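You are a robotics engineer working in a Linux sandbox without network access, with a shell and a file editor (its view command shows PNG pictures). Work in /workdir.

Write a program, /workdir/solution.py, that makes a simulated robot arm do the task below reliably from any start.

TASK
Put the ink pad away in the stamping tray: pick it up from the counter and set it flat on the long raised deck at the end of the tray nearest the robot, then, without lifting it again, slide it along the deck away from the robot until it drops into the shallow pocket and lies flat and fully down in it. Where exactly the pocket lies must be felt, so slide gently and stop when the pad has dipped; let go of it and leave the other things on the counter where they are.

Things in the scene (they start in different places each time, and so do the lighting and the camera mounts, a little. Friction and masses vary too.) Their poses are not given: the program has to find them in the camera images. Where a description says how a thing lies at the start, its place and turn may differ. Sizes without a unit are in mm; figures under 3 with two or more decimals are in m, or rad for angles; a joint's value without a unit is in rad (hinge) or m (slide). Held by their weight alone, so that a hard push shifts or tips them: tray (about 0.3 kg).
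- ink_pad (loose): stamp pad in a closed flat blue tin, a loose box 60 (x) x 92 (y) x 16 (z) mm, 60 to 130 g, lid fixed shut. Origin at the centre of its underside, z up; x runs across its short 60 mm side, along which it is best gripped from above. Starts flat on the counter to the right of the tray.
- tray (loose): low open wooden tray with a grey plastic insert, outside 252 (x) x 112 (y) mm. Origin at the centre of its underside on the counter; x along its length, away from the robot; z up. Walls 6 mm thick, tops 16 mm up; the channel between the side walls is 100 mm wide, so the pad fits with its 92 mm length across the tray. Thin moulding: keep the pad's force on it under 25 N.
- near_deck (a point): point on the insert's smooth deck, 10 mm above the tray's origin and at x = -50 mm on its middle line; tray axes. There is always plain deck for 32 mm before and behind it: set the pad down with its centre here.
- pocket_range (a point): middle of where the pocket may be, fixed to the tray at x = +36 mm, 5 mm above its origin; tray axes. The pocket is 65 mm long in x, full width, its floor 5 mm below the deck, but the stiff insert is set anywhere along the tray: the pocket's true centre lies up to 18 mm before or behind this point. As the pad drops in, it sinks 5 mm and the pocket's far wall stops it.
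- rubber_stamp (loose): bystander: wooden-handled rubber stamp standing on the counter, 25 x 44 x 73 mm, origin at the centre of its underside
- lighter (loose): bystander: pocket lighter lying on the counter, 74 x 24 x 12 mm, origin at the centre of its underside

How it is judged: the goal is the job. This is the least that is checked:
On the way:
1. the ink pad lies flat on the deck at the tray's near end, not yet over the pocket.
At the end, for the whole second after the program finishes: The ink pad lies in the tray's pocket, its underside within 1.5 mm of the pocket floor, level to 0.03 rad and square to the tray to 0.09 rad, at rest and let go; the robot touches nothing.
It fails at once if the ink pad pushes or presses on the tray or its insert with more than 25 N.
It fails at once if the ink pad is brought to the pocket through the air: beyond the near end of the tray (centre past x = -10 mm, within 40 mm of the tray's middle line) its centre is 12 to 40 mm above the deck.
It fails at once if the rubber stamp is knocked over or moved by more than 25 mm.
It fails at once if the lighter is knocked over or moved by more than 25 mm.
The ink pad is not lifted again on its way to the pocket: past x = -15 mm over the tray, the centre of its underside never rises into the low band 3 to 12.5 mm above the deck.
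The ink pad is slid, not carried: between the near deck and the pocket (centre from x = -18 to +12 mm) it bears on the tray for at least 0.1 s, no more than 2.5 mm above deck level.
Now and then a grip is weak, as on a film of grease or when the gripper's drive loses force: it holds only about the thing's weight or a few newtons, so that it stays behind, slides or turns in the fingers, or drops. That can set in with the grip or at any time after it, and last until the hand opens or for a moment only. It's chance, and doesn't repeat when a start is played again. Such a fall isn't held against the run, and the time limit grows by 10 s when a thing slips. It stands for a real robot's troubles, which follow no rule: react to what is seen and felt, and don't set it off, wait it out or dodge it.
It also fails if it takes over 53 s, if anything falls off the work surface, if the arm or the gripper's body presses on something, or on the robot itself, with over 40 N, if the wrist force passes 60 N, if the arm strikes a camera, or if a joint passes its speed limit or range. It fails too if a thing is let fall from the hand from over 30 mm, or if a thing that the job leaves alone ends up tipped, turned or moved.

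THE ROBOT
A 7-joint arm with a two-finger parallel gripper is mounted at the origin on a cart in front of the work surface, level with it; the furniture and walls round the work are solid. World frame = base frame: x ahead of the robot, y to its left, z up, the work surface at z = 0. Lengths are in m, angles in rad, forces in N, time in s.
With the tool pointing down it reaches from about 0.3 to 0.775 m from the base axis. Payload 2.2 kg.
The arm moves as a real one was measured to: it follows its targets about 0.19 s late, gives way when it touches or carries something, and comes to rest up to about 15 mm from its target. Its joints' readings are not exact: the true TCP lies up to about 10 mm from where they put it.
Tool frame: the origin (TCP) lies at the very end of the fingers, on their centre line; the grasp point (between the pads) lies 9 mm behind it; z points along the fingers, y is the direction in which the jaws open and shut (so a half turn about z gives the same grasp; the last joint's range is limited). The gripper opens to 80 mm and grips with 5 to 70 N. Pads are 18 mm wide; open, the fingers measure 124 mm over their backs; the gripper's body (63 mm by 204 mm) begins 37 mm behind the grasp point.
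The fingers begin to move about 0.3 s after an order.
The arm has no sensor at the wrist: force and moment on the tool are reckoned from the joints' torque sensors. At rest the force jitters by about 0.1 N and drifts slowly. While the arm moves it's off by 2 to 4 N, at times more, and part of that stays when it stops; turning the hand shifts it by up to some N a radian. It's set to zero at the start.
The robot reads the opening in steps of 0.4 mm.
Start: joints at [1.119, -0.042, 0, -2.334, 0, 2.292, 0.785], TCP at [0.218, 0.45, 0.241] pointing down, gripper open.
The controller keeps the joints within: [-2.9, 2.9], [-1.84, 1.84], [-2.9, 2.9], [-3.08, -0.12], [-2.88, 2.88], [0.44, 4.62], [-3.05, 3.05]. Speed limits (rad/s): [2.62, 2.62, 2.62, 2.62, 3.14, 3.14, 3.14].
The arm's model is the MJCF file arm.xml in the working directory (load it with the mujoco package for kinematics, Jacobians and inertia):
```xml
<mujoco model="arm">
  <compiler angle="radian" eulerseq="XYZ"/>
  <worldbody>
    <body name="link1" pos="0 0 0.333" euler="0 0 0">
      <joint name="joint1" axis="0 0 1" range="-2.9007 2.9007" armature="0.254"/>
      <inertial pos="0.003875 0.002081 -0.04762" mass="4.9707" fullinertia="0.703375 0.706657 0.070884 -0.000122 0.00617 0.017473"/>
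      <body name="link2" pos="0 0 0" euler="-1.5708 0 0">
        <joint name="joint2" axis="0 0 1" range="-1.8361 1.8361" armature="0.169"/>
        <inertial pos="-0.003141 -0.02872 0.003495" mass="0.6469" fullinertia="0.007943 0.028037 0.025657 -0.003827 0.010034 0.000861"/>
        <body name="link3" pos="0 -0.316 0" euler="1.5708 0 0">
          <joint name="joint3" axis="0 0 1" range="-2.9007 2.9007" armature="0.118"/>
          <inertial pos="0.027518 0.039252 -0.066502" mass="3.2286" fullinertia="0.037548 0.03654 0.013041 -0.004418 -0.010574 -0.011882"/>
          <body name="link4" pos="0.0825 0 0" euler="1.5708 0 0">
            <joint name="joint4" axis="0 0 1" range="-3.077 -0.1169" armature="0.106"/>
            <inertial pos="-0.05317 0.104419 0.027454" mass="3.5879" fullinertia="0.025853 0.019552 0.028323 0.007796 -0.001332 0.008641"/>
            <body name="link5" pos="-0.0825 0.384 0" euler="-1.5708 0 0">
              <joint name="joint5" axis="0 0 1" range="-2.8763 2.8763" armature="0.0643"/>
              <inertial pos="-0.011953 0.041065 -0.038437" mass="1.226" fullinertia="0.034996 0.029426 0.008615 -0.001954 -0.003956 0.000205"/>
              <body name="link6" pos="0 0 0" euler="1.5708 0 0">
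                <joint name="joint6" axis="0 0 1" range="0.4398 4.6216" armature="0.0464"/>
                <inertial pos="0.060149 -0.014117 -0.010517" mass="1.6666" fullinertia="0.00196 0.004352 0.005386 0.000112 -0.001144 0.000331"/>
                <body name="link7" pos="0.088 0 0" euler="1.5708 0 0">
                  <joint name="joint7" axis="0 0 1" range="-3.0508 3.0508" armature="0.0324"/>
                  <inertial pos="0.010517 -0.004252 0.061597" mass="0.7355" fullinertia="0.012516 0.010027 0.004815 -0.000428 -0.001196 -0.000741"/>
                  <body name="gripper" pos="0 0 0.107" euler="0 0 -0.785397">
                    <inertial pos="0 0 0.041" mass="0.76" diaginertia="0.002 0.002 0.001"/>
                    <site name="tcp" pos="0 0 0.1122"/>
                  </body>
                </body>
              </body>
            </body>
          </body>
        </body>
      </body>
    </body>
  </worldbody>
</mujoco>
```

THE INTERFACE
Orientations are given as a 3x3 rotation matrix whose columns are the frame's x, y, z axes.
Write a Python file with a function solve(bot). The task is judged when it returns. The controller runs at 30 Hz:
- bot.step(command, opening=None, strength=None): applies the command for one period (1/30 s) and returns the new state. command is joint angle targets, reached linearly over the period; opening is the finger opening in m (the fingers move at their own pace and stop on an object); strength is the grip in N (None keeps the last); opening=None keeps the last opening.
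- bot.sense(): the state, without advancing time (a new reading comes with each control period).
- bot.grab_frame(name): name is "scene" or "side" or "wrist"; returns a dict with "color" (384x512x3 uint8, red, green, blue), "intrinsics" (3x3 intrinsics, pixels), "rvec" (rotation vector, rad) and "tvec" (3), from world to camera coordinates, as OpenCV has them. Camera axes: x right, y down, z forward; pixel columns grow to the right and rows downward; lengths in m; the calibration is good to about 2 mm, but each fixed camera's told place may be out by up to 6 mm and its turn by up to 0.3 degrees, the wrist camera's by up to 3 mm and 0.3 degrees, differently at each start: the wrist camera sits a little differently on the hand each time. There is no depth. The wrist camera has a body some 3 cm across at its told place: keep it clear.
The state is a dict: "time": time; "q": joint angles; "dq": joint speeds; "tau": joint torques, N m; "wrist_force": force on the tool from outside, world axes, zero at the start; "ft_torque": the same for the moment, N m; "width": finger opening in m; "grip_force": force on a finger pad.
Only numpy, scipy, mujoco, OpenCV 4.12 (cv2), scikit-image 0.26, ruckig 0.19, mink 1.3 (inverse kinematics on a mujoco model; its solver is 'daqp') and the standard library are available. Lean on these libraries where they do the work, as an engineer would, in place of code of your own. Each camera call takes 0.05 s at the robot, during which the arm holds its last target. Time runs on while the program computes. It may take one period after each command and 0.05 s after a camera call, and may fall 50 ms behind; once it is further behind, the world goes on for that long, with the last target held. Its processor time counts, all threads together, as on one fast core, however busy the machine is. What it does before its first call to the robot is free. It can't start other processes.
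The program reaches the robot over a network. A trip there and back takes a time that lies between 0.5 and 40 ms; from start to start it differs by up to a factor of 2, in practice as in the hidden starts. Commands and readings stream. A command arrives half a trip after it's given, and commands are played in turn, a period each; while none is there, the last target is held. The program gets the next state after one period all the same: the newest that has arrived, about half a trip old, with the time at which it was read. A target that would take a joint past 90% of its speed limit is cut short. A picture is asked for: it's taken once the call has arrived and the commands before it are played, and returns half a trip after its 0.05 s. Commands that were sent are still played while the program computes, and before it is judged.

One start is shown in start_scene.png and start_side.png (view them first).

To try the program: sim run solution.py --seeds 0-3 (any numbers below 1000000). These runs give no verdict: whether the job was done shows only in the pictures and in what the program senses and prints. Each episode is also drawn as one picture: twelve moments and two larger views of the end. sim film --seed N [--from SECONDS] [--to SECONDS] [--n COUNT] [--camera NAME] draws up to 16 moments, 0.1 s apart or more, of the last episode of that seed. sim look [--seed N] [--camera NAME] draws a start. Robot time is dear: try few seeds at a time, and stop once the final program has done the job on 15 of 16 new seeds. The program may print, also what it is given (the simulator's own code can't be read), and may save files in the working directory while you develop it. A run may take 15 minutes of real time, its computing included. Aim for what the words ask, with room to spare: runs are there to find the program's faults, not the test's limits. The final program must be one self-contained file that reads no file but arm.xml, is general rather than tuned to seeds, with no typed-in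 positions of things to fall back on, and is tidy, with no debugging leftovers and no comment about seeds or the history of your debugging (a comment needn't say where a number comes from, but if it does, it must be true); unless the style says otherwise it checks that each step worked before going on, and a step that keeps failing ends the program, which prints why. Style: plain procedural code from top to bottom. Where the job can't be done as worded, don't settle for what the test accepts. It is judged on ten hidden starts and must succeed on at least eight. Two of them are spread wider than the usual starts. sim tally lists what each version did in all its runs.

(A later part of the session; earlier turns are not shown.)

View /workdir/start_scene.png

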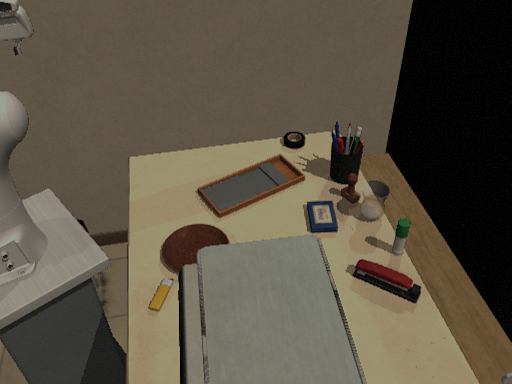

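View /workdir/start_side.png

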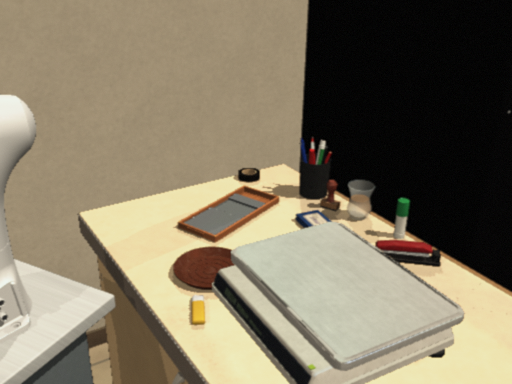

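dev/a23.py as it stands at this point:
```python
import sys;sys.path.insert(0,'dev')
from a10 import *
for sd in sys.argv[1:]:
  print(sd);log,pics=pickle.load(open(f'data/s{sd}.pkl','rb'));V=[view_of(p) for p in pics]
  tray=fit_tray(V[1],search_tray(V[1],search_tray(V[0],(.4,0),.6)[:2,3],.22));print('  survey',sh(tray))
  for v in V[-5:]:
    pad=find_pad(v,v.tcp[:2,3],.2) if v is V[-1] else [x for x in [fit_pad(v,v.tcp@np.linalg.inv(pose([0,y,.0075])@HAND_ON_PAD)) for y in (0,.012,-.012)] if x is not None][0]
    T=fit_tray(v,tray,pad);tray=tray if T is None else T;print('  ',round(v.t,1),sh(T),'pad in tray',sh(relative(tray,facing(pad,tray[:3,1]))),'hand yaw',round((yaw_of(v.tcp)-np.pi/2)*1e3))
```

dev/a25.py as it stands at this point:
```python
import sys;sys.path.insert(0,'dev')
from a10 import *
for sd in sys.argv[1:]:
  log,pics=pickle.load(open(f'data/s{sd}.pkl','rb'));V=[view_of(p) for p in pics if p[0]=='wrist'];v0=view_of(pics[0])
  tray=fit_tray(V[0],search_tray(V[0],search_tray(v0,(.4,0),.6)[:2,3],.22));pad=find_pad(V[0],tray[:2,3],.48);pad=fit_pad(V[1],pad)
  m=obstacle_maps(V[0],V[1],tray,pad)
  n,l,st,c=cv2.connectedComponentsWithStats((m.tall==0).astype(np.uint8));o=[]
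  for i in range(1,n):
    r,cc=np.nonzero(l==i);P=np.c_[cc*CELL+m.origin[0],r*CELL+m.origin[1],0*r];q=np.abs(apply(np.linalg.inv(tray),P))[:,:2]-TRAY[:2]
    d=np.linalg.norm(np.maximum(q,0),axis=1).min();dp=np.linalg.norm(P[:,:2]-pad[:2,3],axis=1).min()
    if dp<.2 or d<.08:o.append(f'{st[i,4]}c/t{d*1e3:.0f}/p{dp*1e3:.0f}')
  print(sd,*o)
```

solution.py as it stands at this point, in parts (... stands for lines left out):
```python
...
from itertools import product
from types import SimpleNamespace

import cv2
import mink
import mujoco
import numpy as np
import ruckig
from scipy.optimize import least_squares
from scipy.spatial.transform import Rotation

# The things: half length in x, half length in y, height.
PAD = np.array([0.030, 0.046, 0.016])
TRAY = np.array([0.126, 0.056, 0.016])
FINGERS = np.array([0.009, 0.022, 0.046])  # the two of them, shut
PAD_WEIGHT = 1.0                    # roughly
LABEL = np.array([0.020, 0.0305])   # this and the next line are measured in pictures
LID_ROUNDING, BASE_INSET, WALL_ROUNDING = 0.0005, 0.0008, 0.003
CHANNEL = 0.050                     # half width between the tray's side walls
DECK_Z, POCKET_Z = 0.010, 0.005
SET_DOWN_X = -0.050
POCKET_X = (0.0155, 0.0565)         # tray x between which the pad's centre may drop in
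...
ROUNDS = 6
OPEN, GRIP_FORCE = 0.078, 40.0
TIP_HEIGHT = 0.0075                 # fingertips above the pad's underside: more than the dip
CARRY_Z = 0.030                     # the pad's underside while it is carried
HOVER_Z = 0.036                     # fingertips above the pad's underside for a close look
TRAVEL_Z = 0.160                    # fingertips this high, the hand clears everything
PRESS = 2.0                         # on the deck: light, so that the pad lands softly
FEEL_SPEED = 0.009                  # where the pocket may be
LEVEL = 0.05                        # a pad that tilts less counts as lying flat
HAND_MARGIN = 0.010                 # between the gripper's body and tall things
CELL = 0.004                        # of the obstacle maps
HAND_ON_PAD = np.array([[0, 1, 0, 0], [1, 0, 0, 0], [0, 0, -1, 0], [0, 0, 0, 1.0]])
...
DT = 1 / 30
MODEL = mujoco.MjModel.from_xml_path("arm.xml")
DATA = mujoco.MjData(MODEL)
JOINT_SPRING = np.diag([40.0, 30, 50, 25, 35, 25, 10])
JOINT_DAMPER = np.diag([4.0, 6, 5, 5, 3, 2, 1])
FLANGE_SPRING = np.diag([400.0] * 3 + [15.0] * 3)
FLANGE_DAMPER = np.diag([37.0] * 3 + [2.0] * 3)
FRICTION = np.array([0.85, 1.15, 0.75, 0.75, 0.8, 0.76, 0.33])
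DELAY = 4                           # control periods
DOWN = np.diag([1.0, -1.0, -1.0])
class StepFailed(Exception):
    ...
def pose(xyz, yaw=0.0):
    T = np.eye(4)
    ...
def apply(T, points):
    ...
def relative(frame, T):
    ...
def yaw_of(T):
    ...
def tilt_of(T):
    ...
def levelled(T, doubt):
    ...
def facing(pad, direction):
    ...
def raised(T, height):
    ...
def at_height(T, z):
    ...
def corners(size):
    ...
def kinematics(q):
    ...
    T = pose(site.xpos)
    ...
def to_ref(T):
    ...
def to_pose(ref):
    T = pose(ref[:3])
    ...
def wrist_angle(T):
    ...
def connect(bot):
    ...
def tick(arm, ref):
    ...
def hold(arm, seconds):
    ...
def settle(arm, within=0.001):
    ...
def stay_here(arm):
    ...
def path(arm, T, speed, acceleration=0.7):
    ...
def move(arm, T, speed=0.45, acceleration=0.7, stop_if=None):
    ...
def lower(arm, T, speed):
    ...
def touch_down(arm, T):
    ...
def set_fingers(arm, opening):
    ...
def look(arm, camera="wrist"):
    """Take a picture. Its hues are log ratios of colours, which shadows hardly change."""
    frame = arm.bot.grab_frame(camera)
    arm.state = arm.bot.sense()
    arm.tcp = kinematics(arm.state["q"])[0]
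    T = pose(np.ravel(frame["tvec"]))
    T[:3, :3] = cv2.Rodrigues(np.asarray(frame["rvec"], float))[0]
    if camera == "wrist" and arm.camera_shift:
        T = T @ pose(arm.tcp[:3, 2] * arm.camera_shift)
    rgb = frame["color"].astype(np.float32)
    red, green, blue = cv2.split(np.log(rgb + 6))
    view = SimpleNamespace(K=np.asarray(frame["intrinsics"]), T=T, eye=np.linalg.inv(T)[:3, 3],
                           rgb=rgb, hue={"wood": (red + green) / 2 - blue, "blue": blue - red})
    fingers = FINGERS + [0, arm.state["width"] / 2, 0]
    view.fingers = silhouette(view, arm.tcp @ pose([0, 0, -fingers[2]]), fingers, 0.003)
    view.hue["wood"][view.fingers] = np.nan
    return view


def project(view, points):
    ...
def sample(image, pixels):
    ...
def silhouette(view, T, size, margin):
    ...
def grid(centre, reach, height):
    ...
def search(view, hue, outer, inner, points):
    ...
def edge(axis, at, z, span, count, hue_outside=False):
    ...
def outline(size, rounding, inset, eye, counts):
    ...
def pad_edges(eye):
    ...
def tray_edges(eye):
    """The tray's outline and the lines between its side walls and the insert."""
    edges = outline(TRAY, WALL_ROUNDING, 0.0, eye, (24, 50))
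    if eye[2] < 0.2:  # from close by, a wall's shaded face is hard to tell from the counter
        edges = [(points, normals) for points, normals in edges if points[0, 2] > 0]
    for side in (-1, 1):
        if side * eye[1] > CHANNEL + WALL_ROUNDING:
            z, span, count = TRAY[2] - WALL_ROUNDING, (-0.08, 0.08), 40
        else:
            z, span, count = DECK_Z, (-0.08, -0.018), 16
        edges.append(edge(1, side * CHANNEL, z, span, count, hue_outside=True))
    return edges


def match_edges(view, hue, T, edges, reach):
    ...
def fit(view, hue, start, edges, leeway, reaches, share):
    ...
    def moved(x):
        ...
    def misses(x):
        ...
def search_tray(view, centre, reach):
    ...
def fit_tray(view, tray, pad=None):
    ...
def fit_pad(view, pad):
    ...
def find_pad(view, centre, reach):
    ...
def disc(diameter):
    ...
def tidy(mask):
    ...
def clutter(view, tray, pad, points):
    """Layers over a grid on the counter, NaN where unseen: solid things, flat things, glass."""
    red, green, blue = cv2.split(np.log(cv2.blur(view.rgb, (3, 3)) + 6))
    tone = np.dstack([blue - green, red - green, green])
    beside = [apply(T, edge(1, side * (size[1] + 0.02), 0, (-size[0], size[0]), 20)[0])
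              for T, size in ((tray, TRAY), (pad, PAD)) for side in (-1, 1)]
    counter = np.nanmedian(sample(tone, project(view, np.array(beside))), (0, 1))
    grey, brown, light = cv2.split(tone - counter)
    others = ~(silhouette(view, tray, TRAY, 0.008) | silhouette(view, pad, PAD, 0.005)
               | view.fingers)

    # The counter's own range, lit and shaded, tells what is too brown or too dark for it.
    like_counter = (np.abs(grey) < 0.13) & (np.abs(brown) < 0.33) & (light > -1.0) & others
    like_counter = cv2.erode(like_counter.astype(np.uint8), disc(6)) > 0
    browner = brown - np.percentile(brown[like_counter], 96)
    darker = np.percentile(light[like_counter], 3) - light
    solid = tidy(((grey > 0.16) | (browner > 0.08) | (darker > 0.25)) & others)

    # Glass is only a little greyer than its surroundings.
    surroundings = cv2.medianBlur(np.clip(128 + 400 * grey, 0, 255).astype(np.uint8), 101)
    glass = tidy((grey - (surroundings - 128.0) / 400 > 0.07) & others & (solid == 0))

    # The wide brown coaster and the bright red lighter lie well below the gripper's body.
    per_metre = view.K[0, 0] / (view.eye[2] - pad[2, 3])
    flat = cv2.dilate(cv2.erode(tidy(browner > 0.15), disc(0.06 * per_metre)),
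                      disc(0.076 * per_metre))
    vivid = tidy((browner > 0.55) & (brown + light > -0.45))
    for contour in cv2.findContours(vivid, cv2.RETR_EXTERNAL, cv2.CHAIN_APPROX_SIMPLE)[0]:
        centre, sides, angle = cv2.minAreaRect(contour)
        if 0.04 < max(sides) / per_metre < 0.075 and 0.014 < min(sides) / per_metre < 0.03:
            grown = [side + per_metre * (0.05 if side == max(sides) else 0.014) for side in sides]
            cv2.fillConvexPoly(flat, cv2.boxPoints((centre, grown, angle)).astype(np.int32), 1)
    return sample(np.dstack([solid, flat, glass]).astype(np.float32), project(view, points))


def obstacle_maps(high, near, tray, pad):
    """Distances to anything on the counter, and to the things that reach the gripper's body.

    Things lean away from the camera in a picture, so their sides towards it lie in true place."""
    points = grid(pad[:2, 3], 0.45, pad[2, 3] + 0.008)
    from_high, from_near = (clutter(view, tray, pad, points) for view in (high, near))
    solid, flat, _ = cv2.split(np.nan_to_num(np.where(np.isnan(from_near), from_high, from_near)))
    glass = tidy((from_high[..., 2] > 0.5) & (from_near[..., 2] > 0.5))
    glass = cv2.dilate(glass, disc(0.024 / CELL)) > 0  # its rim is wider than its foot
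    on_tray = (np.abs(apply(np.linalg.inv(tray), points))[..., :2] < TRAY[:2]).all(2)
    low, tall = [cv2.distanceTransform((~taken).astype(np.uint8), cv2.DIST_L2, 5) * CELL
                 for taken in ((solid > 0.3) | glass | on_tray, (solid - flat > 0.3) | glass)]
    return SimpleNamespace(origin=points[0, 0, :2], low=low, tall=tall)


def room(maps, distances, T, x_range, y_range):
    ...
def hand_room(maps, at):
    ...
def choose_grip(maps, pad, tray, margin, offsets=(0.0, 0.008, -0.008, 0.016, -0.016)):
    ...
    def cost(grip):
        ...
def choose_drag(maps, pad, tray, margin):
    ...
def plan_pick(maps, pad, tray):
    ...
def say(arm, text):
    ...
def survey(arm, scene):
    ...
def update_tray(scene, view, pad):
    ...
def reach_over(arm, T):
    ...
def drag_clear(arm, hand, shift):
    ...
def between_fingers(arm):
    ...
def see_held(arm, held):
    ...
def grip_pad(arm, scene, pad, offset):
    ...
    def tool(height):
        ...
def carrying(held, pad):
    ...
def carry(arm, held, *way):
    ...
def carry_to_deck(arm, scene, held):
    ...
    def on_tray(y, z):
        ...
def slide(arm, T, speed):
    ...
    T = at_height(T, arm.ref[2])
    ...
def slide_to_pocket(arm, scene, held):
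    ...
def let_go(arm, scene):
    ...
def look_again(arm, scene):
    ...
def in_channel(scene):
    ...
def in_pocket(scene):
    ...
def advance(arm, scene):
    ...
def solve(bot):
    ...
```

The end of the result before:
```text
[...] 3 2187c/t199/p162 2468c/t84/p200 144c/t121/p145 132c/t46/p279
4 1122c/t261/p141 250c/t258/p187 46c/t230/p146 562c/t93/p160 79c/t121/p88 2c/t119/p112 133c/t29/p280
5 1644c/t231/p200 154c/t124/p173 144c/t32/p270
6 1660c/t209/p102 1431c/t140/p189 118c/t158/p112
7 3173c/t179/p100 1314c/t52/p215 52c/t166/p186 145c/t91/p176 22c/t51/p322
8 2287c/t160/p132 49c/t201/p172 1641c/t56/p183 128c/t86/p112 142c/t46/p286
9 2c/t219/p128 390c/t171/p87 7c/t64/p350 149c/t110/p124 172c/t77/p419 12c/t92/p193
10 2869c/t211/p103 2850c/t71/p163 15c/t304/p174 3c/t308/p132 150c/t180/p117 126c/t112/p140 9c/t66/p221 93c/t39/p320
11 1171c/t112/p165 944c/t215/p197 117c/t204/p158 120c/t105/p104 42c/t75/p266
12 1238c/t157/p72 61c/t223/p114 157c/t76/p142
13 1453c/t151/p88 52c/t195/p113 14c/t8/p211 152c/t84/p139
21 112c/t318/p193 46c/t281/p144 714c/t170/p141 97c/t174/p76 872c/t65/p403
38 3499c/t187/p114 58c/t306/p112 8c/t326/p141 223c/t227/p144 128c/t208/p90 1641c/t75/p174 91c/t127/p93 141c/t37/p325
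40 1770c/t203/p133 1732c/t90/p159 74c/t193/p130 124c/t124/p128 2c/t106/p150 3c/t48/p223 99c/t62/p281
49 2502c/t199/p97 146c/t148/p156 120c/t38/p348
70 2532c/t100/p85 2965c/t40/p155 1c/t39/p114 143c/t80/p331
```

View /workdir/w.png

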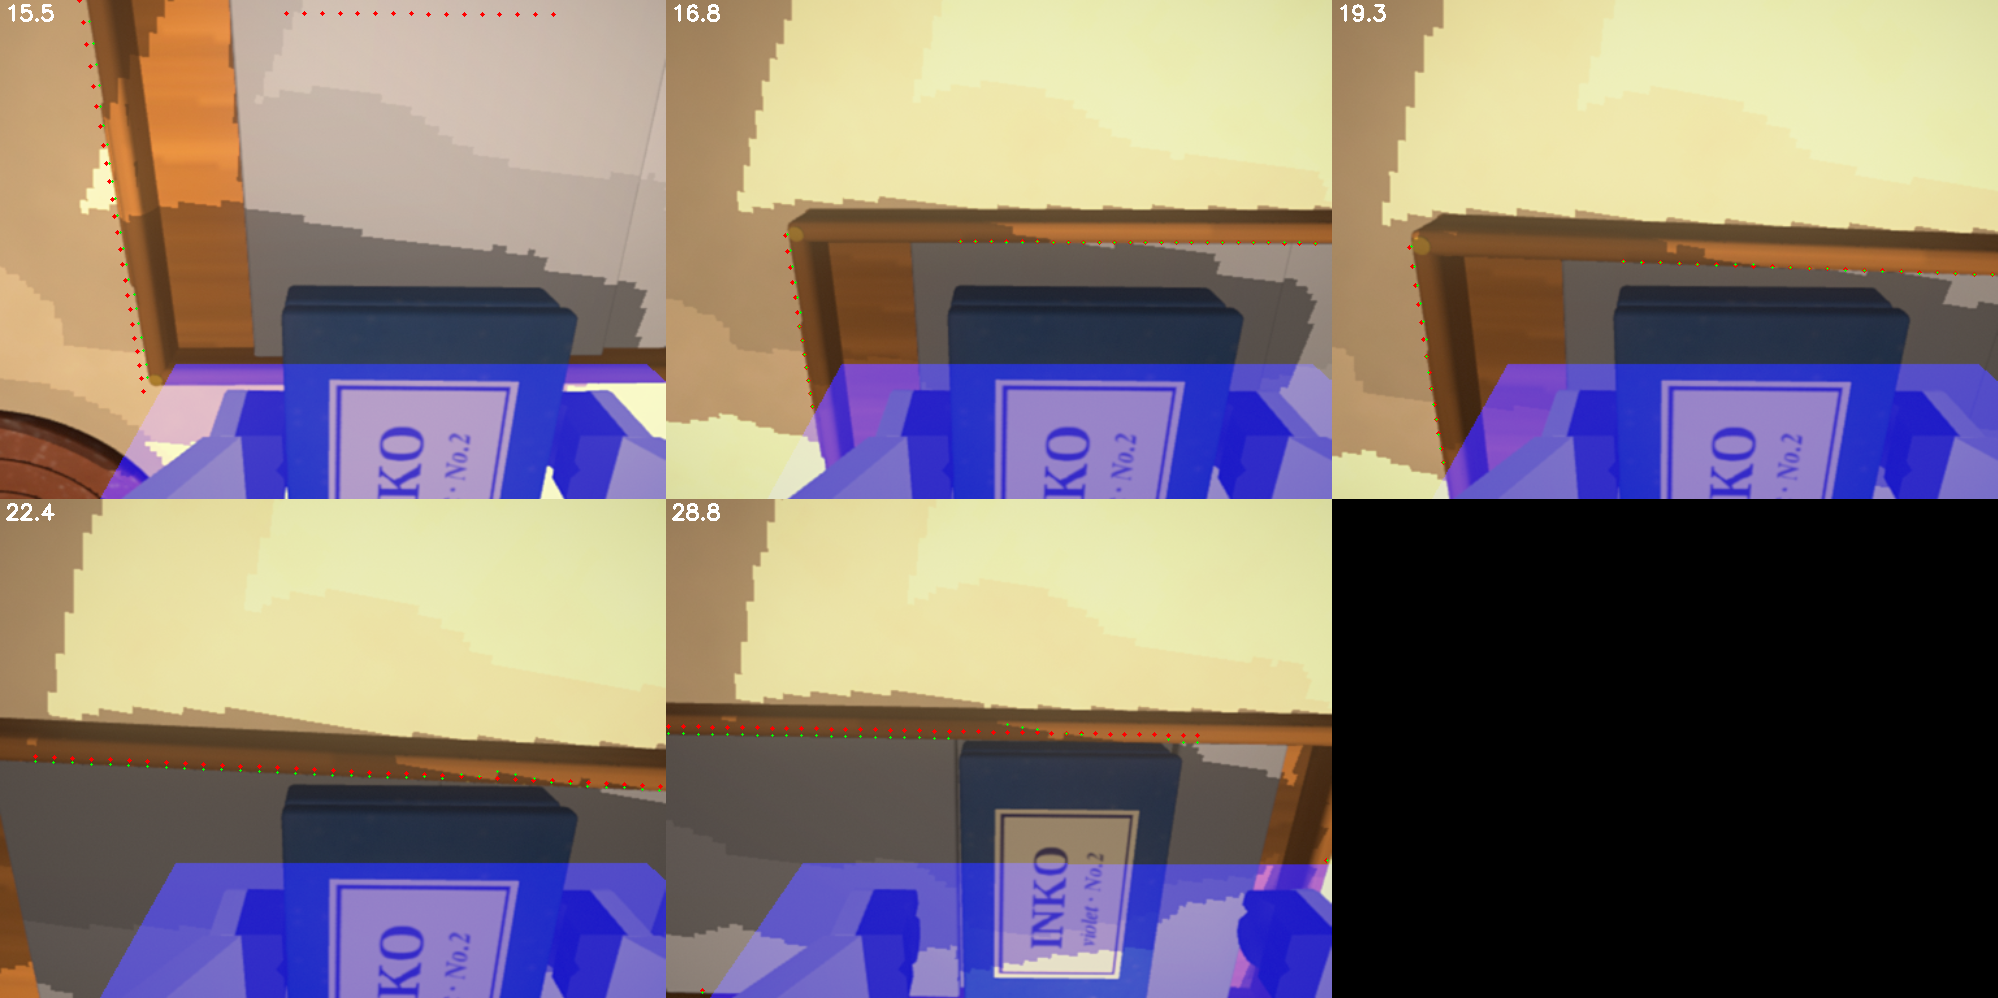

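```bash
cd /workdir && python - <<'E'
s=open('solution.py').read()
s=s.replace("fingers, 0.003)","fingers, 0.0)")
s=s.replace("(-0.08, 0.08), 40","(-0.08, 0.08), 80")
s=s.replace('''    others = ~(silhouette(view, tray, TRAY, 0.008) | silhouette(view, pad, PAD, 0.005)
               | view.fingers)
''','''    others = ~(silhouette(view, tray, TRAY, 0.012) | silhouette(view, pad, PAD, 0.005))
''')
s=s.replace('''    return sample(np.dstack([solid, flat, glass]).astype(np.float32), project(view, points))
''','''    layers = np.dstack([solid, flat, glass]).astype(np.float32)
    layers[view.fingers] = np.nan
    return sample(layers, project(view, points))
''')
s=s.replace('''    low, tall = [cv2.distanceTransform((~taken).astype(np.uint8), cv2.DIST_L2, 5) * CELL
                 for taken in ((solid > 0.3) | glass | on_tray, (solid - flat > 0.3) | glass)]
''','''    standing = remove_small_objects(solid - flat > 0.3, max_size=24)  # a third of the stamp's foot
    low, tall = [cv2.distanceTransform((~taken).astype(np.uint8), cv2.DIST_L2, 5) * CELL
                 for taken in ((solid > 0.3) | glass | on_tray, standing | glass)]
''')
s=s.replace('''from scipy.spatial.transform import Rotation
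''','''from scipy.spatial.transform import Rotation
from skimage.morphology import remove_small_objects
''')
open('solution.py','w').write(s)
E
python dev/a23.py 9 70 38 3 2 1 0 12 21 2>&1 | sed 's/array//g'; python dev/a25.py 0 1 2 3 4 5 6 7 8 9 10 11 12 13 21 38 40 49 70; python dev/a19.py 0 1 2 3 4 5 6 7 8 9 10 11 12 13 21 38 70; python dev/maps.py 0 1 2 3 4 5 6 7 8 9 10 11 12 13 21 38 40 49 70
```

View /workdir/m2.png

```text
9
  survey (([ 475.1 , -129.02,    4.49]), ([ -0.  ,  -0.  , 122.55]))
   15.5 None pad in tray (([-49.68, -54.98,  31.04]), ([  0.28, -12.57,  -0.12])) hand yaw 125
   16.8 (([ 476.26, -121.59,    4.49]), ([ -0.  ,  -0.  , 129.01])) pad in tray (([-50.33,  -0.21,  30.46]), ([-3.94, -9.76,  0.36])) hand yaw 133
   19.3 (([ 476.51, -121.36,    4.49]), ([ -0.  ,   0.  , 129.37])) pad in tray (([-49.41,  -1.79,   8.8 ]), ([  2.57, -11.54,  37.11])) hand yaw 169
   22.4 (([ 476.65, -122.4 ,    4.49]), ([ -0.  ,   0.  , 131.75])) pad in tray (([7.5 , 1.78, 9.18]), ([ 3.59, -7.71, 46.52])) hand yaw 180
   28.8 (([ 477.37, -123.42,    4.49]), ([ -0.  ,   0.  , 130.39])) pad in tray (([43.48,  2.1 ,  4.81]), ([  1.58, -11.45,  12.19])) hand yaw 148
70
  survey (([ 527.13, -266.1 ,    7.04]), ([  0.  ,   0.  , 219.35]))
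   16.4 None pad in tray (([-50.  , -79.71,  30.22]), ([  3.61, -15.64,  -2.41])) hand yaw 221
   17.7 (([ 528.97, -257.75,    7.04]), ([ -0.  ,   0.  , 230.64])) pad in tray (([-53.89,  -7.45,  30.33]), ([  3.75, -17.54, -11.01])) hand yaw 224
   20.6 (([ 529.7 , -257.08,    7.04]), ([ -0.  ,   0.  , 230.74])) pad in tray (([-50.01,  -1.26,   7.9 ]), ([ -7.45, -15.1 ,   2.86])) hand yaw 238
   23.6 (([ 529.86, -257.77,    7.04]), ([ -0.  ,   0.  , 232.51])) pad in tray (([7.22, 0.25, 8.3 ]), ([ -6.19, -14.39,   0.31])) hand yaw 237
   29.9 (([ 527.92, -258.95,    7.04]), ([  0.  ,  -0.  , 236.49])) pad in tray (([44.62,  0.48,  3.22]), ([  1.1 , -11.05,  -2.62])) hand yaw 236
38
  survey (([ 553.3 , -190.74,    5.37]), ([-0.  , -0.  , 38.46]))
   25.0 (([ 553.9 , -182.43,    5.37]), ([-0.  , -0.  , 52.12])) pad in tray (([ -52.27, -114.48,   30.6 ]), ([ -7.25,  11.61, -12.09])) hand yaw 39
   26.6 (([ 554.87, -181.92,    5.37]), ([-0.  , -0.  , 51.01])) pad in tray (([-50.86,  -0.46,  30.2 ]), ([-0.15,  0.03,  6.85])) hand yaw 52
   29.2 (([ 555.29, -181.62,    5.37]), ([-0.,  0., 50.])) pad in tray (([-49.32,  -1.08,   9.3 ]), ([-7.6 , 10.16, -3.8 ])) hand yaw 46
   32.3 (([ 555.33, -182.44,    5.37]), ([-0.  ,  0.  , 50.72])) pad in tray (([7.15, 0.6 , 9.53]), ([-10.41,  14.75,   1.07])) hand yaw 52
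   39.5 (([ 555.81, -183.37,    5.37]), ([-0.  , -0.  , 57.53])) pad in tray (([50.56,  1.36,  5.62]), ([ 10.99, -18.52,   0.46])) hand yaw 51
3
  survey (([ 541.3 , -173.81,    4.42]), ([-0.  , -0.  , 14.98]))
   15.8 (([ 541.62, -165.2 ,    4.42]), ([-0.  , -0.  , 25.25])) pad in tray (([ -59.8 , -114.48,   29.44]), ([  3.54, -13.47, -15.33])) hand yaw 8
   17.3 (([ 542.68, -164.99,    4.42]), ([-0.  ,  0.  , 23.13])) pad in tray (([-51.21,  -0.69,  29.74]), ([  3.41, -13.42,   2.68])) hand yaw 23
   19.7 (([ 542.92, -164.65,    4.42]), ([-0.  ,  0.  , 23.19])) pad in tray (([-50.1 ,  -0.76,  10.22]), ([ -8.22, -13.22,   1.51])) hand yaw 22
   22.8 (([ 542.95, -165.75,    4.42]), ([-0.  ,  0.  , 23.96])) pad in tray (([ 6.61,  0.86, 10.66]), ([-10.42, -12.17,   2.15])) hand yaw 24
   26.8 (([ 542.71, -166.87,    4.42]), ([-0.  ,  0.  , 23.59])) pad in tray (([21.96,  1.46,  5.51]), ([-2.5 , -8.88,  1.03])) hand yaw 23
2
  survey (([480.29, -93.34,   1.77]), ([   0.  ,    0.  , -255.42]))
   15.6 (([478.61, -85.6 ,   1.77]), ([  -0.  ,    0.  , -247.62])) pad in tray (([ -47.3 , -113.37,   29.55]), ([  0.96, -21.28,  -9.44])) hand yaw -258
   17.1 (([479.37, -85.14,   1.77]), ([  -0.  ,    0.  , -251.09])) pad in tray (([-51.49,  -0.85,  29.34]), ([  2.06, -20.98,   3.66])) hand yaw -249
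   19.2 (([479.43, -85.15,   1.77]), ([  -0.  ,    0.  , -250.83])) pad in tray (([-50.06,  -0.6 ,  10.93]), ([ -2.6 , -19.34,   2.69])) hand yaw -249
   22.2 (([479.18, -86.15,   1.77]), ([  -0.  ,    0.  , -249.28])) pad in tray (([ 6.69,  1.02, 11.47]), ([ -6.31, -14.42,  -1.37])) hand yaw -249
   28.0 (([482.31, -87.89,   1.77]), ([  -0.  ,    0.  , -247.42])) pad in tray (([37.53,  0.69,  6.2 ]), ([  8.74, -30.63,   2.39])) hand yaw -247
1
  survey (([ 553.81, -209.54,    5.14]), ([ -0.  ,  -0.  , 217.35]))
   23.8 (([ 554.73, -200.78,    5.14]), ([ -0.  ,   0.  , 228.08])) pad in tray (([ -54.2 , -114.91,   30.84]), ([-10.2 ,  -0.26, -12.83])) hand yaw 214
   25.2 (([ 556.18, -200.04,    5.14]), ([ -0.  ,   0.  , 226.95])) pad in tray (([-51.34,  -1.14,  30.95]), ([-10.96,  -2.34,   1.88])) hand yaw 227
   27.9 (([ 556.66, -199.49,    5.14]), ([ -0.  ,   0.  , 228.29])) pad in tray (([-49.78,  -0.64,   8.75]), ([-10.69,  -1.2 ,   0.86])) hand yaw 228
   30.9 (([ 556.93, -200.62,    5.14]), ([ -0.  ,   0.  , 228.29])) pad in tray (([7.41, 0.93, 9.19]), ([-13.04,   0.65,   1.14])) hand yaw 228
   35.7 (([ 556.72, -201.85,    5.14]), ([ -0.  ,   0.  , 233.97])) pad in tray (([29.15,  1.28,  4.55]), ([  3.61, -16.93,  -2.92])) hand yaw 226
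0
  survey (([ 565.2 , -226.84,    4.94]), ([  -0. ,   -0. , -296.8]))
   12.6 None pad in tray (([ -49.76, -129.26,   -0.33]), ([ -12.04,   10.41, 1230.97])) hand yaw -2206
   16.2 (([ 568.06, -218.55,    4.94]), ([  -0.  ,   -0.  , -285.85])) pad in tray (([ -51.77, -120.63,   28.06]), ([ 11.76,  -9.46, -21.87])) hand yaw -306
   17.7 (([ 569.16, -218.44,    4.94]), ([  -0.  ,   -0.  , -287.31])) pad in tray (([-51.67, -10.62,  28.39]), ([ 14.73, -14.15, -12.68])) hand yaw -300
   20.3 (([ 569.66, -218.21,    4.94]), ([  -0.  ,    0.  , -286.79])) pad in tray (([-50.24,  -0.75,   9.5 ]), ([ -5.36, -12.96,   4.97])) hand yaw -282
   30.1 (([ 570.17, -221.32,    4.94]), ([  -0.  ,    0.  , -286.47])) pad in tray (([46.14,  2.15,  5.41]), ([  1.65, -13.53,  -0.59])) hand yaw -285
12
  survey (([518.21, -87.89,   4.81]), ([  -0.  ,   -0.  , -208.07]))
   24.6 (([519.2 , -79.97,   4.81]), ([  -0.  ,    0.  , -198.86])) pad in tray (([ -50.67, -113.89,   32.25]), ([-10.07, -10.69,  -9.64])) hand yaw -210
   26.1 (([520.03, -79.6 ,   4.81]), ([  -0.  ,    0.  , -199.35])) pad in tray (([-50.51,  -0.16,  31.7 ]), ([ -9.38, -12.24,   1.69])) hand yaw -200
   28.4 (([520.32, -79.49,   4.81]), ([  -0.  ,    0.  , -199.42])) pad in tray (([-49.05,   0.22,   9.74]), ([ -2.91, -12.56,   1.78])) hand yaw -199
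   31.5 (([520.09, -80.61,   4.81]), ([  -0.  ,    0.  , -199.96])) pad in tray (([ 7.91,  2.  , 10.1 ]), ([ -4.68, -11.33,   0.6 ])) hand yaw -201
   36.2 (([521.61, -82.04,   4.81]), ([  -0.  ,    0.  , -199.41])) pad in tray (([29.58,  1.33,  5.35]), ([  4.86, -16.92,  -0.31])) hand yaw -201
21
  survey (([ 476.09, -102.26,    3.74]), ([  -0.  ,   -0.  , -255.13]))
   24.1 (([475.26, -94.36,   3.74]), ([  -0.  ,   -0.  , -246.66])) pad in tray (([ -47.35, -114.12,   32.66]), ([  8.8 , -67.35,  -3.46])) hand yaw -253
   25.6 (([476.44, -94.05,   3.74]), ([  -0.  ,   -0.  , -248.35])) pad in tray (([-49.73,  -0.23,  32.11]), ([  9.75, -68.69,   4.81])) hand yaw -247
   27.8 (([476.71, -94.04,   3.74]), ([  -0.  ,    0.  , -248.48])) pad in tray (([-48.73,   0.29,  10.88]), ([  1.45, -68.95,   7.4 ])) hand yaw -245
   30.9 (([476.41, -95.25,   3.74]), ([  -0. ,    0. , -248.4])) pad in tray (([ 8.9 ,  2.16, 11.3 ]), ([  0.1 , -69.86,   6.13])) hand yaw -247
   36.6 (([478.26, -96.68,   3.74]), ([  -0.  ,   -0.  , -244.52])) pad in tray (([39.21,  1.46,  5.35]), ([  8.17, -29.14,  -0.86])) hand yaw -249
0 1952c/t199/p138 3159c/t27/p216 109c/t57/p187
1 3178c/t164/p111 169c/t200/p174 2730c/t68/p208 130c/t100/p140 130c/t41/p314
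2 1080c/t176/p136 118c/t181/p89 988c/t64/p382
3 2768c/t199/p155 126c/t218/p196 2659c/t84/p200 144c/t121/p145 132c/t46/p279
4 2195c/t261/p141 270c/t263/p187 46c/t230/p146 560c/t93/p160 74c/t126/p88 132c/t29/p280
5 2021c/t231/p190 154c/t124/p173 144c/t32/p270
6 3238c/t209/p102 274c/t280/p194 1207c/t140/p189 107c/t158/p112
7 3529c/t179/p100 1318c/t52/p215 52c/t166/p186 145c/t91/p176
8 3010c/t160/p132 62c/t201/p172 1760c/t56/p183 128c/t86/p112 141c/t46/p286
9 46c/t219/p128 889c/t173/p88 148c/t110/p124 171c/t80/p420
10 3478c/t211/p103 2932c/t71/p163 150c/t180/p117 126c/t112/p140 93c/t39/p320
11 1257c/t112/p165 1274c/t215/p182 116c/t204/p158 120c/t105/p104 42c/t75/p266
12 1278c/t157/p72 79c/t223/p114 157c/t76/p142
13 1779c/t151/p88 124c/t195/p113 152c/t84/p139
21 148c/t318/p193 46c/t281/p144 710c/t170/p141 97c/t174/p76 872c/t65/p403
38 3599c/t187/p114 80c/t306/p112 223c/t227/p144 155c/t208/p90 1775c/t75/p174 90c/t127/p93 139c/t37/p325
40 2384c/t203/p133 1787c/t90/p150 65c/t193/p130 124c/t124/p128 99c/t62/p281
49 2880c/t199/p97 146c/t148/p156 120c/t38/p348
70 2873c/t100/p85 37c/t223/p141 3251c/t40/p155 143c/t80/p331
0 20.3:T[1, 0]
1 27.9:T[1, 0]
2 19.2:T[1, 0]
3 19.7:T[1, 0]
4 25.4:T[1, 0] 27.7:T[1, 0] 35.7:T[1, 0] 41.6:T[1, 0] 42.1:T[1, 0]
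5 18.3:T[1, 0]
6 19.9:T[1, 0]
7 28.3:T[1, 0]
8 23.0:T[1, 0]
9 12.8:P[1, 0] 15.5:notray 19.3:T[1, 0]
10 18.6:noref 21.2:noref 23.2:noref 29.9:notray 32.6:notray 33.6:notray 39.5:T[1, 0]
11 24.4:noref 26.0:noref 36.0:noref
12 26.1:T[1, 0] 28.4:T[2, 0]
13 18.4:noref 21.9:noref 25.4:noref 28.9:noref 32.4:noref 35.9:noref
21 27.8:T[1, 0]
38 21.4:P[2, 0] 25.0:P[1, 0] 26.6:T[1, 0] 29.2:T[1, 0]
70 16.4:notray 20.6:T[1, 0]
[[1340    4    0]
 [ 614   22    0]]
0 dz 0.7 tilt 0.000 grip (np.float64(1.22), 0.0) drag None room 0.032086823 0.14
1 dz 0.2 tilt 0.000 grip (np.float64(-0.36), 0.0) drag None room 0.034500003 0.13
2 dz 4.4 tilt 0.000 grip (np.float64(-1.17), 0.0) drag None room 0.0383938 0.13
3 dz 1.5 tilt 0.000 grip (np.float64(-1.59), 0.0) drag None room -1.0 0.13
4 dz 1.9 tilt 0.000 grip None drag (np.float64(0.79), array([-41.57,  17.22])) room 0.0 0.19
5 dz 0.3 tilt 0.000 grip (np.float64(0.36), 0.0) drag None room 0.073437795 0.13
6 dz 2.5 tilt 0.000 grip (np.float64(-0.79), 0.0) drag None room 0.05203247 0.13
7 dz 1.0 tilt 0.000 grip (np.float64(0.59), 0.016) drag None room 0.0066143423 0.13
8 dz 1.2 tilt 0.000 grip (np.float64(-0.65), -0.008) drag None room 0.007750001 0.13
9 dz 1.3 tilt 0.000 grip (np.float64(-0.3), 0.016) drag None room 0.0 0.13
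10 dz 0.1 tilt 0.000 grip (np.float64(-1.23), 0.0) drag None room 0.049997672 0.13
11 dz 0.6 tilt 0.000 grip None drag (np.float64(-0.81), array([-11.48,  27.72])) room 0.0 0.16
12 dz 1.4 tilt 0.000 grip None drag (np.float64(0.32), array([-42.43,  42.43])) room 0.0 0.2
13 dz 1.5 tilt 0.000 grip (np.float64(0.78), 0.0) drag None room 0.032526407 0.14
21 dz 1.2 tilt 0.000 grip None drag (np.float64(0.79), array([-41.57,  17.22])) room 0.0 0.21
38 dz 0.7 tilt 0.000 grip None drag (np.float64(1.09), array([-17.22,  41.57])) room 0.0 0.31
40 dz 2.1 tilt 0.000 grip (np.float64(0.58), 0.0) drag None room 0.02198644 0.09
49 dz 0.9 tilt 0.000 grip (np.float64(-0.58), 0.0) drag None room 0.053946324 0.09
70 dz -1.9 tilt 0.000 grip (np.float64(-1.8), 0.0) drag None room -1.0 0.09
Counter({'grip': 353, 'drag': 143, 'none4': 2, 'none13': 1, 'none38': 1})
```

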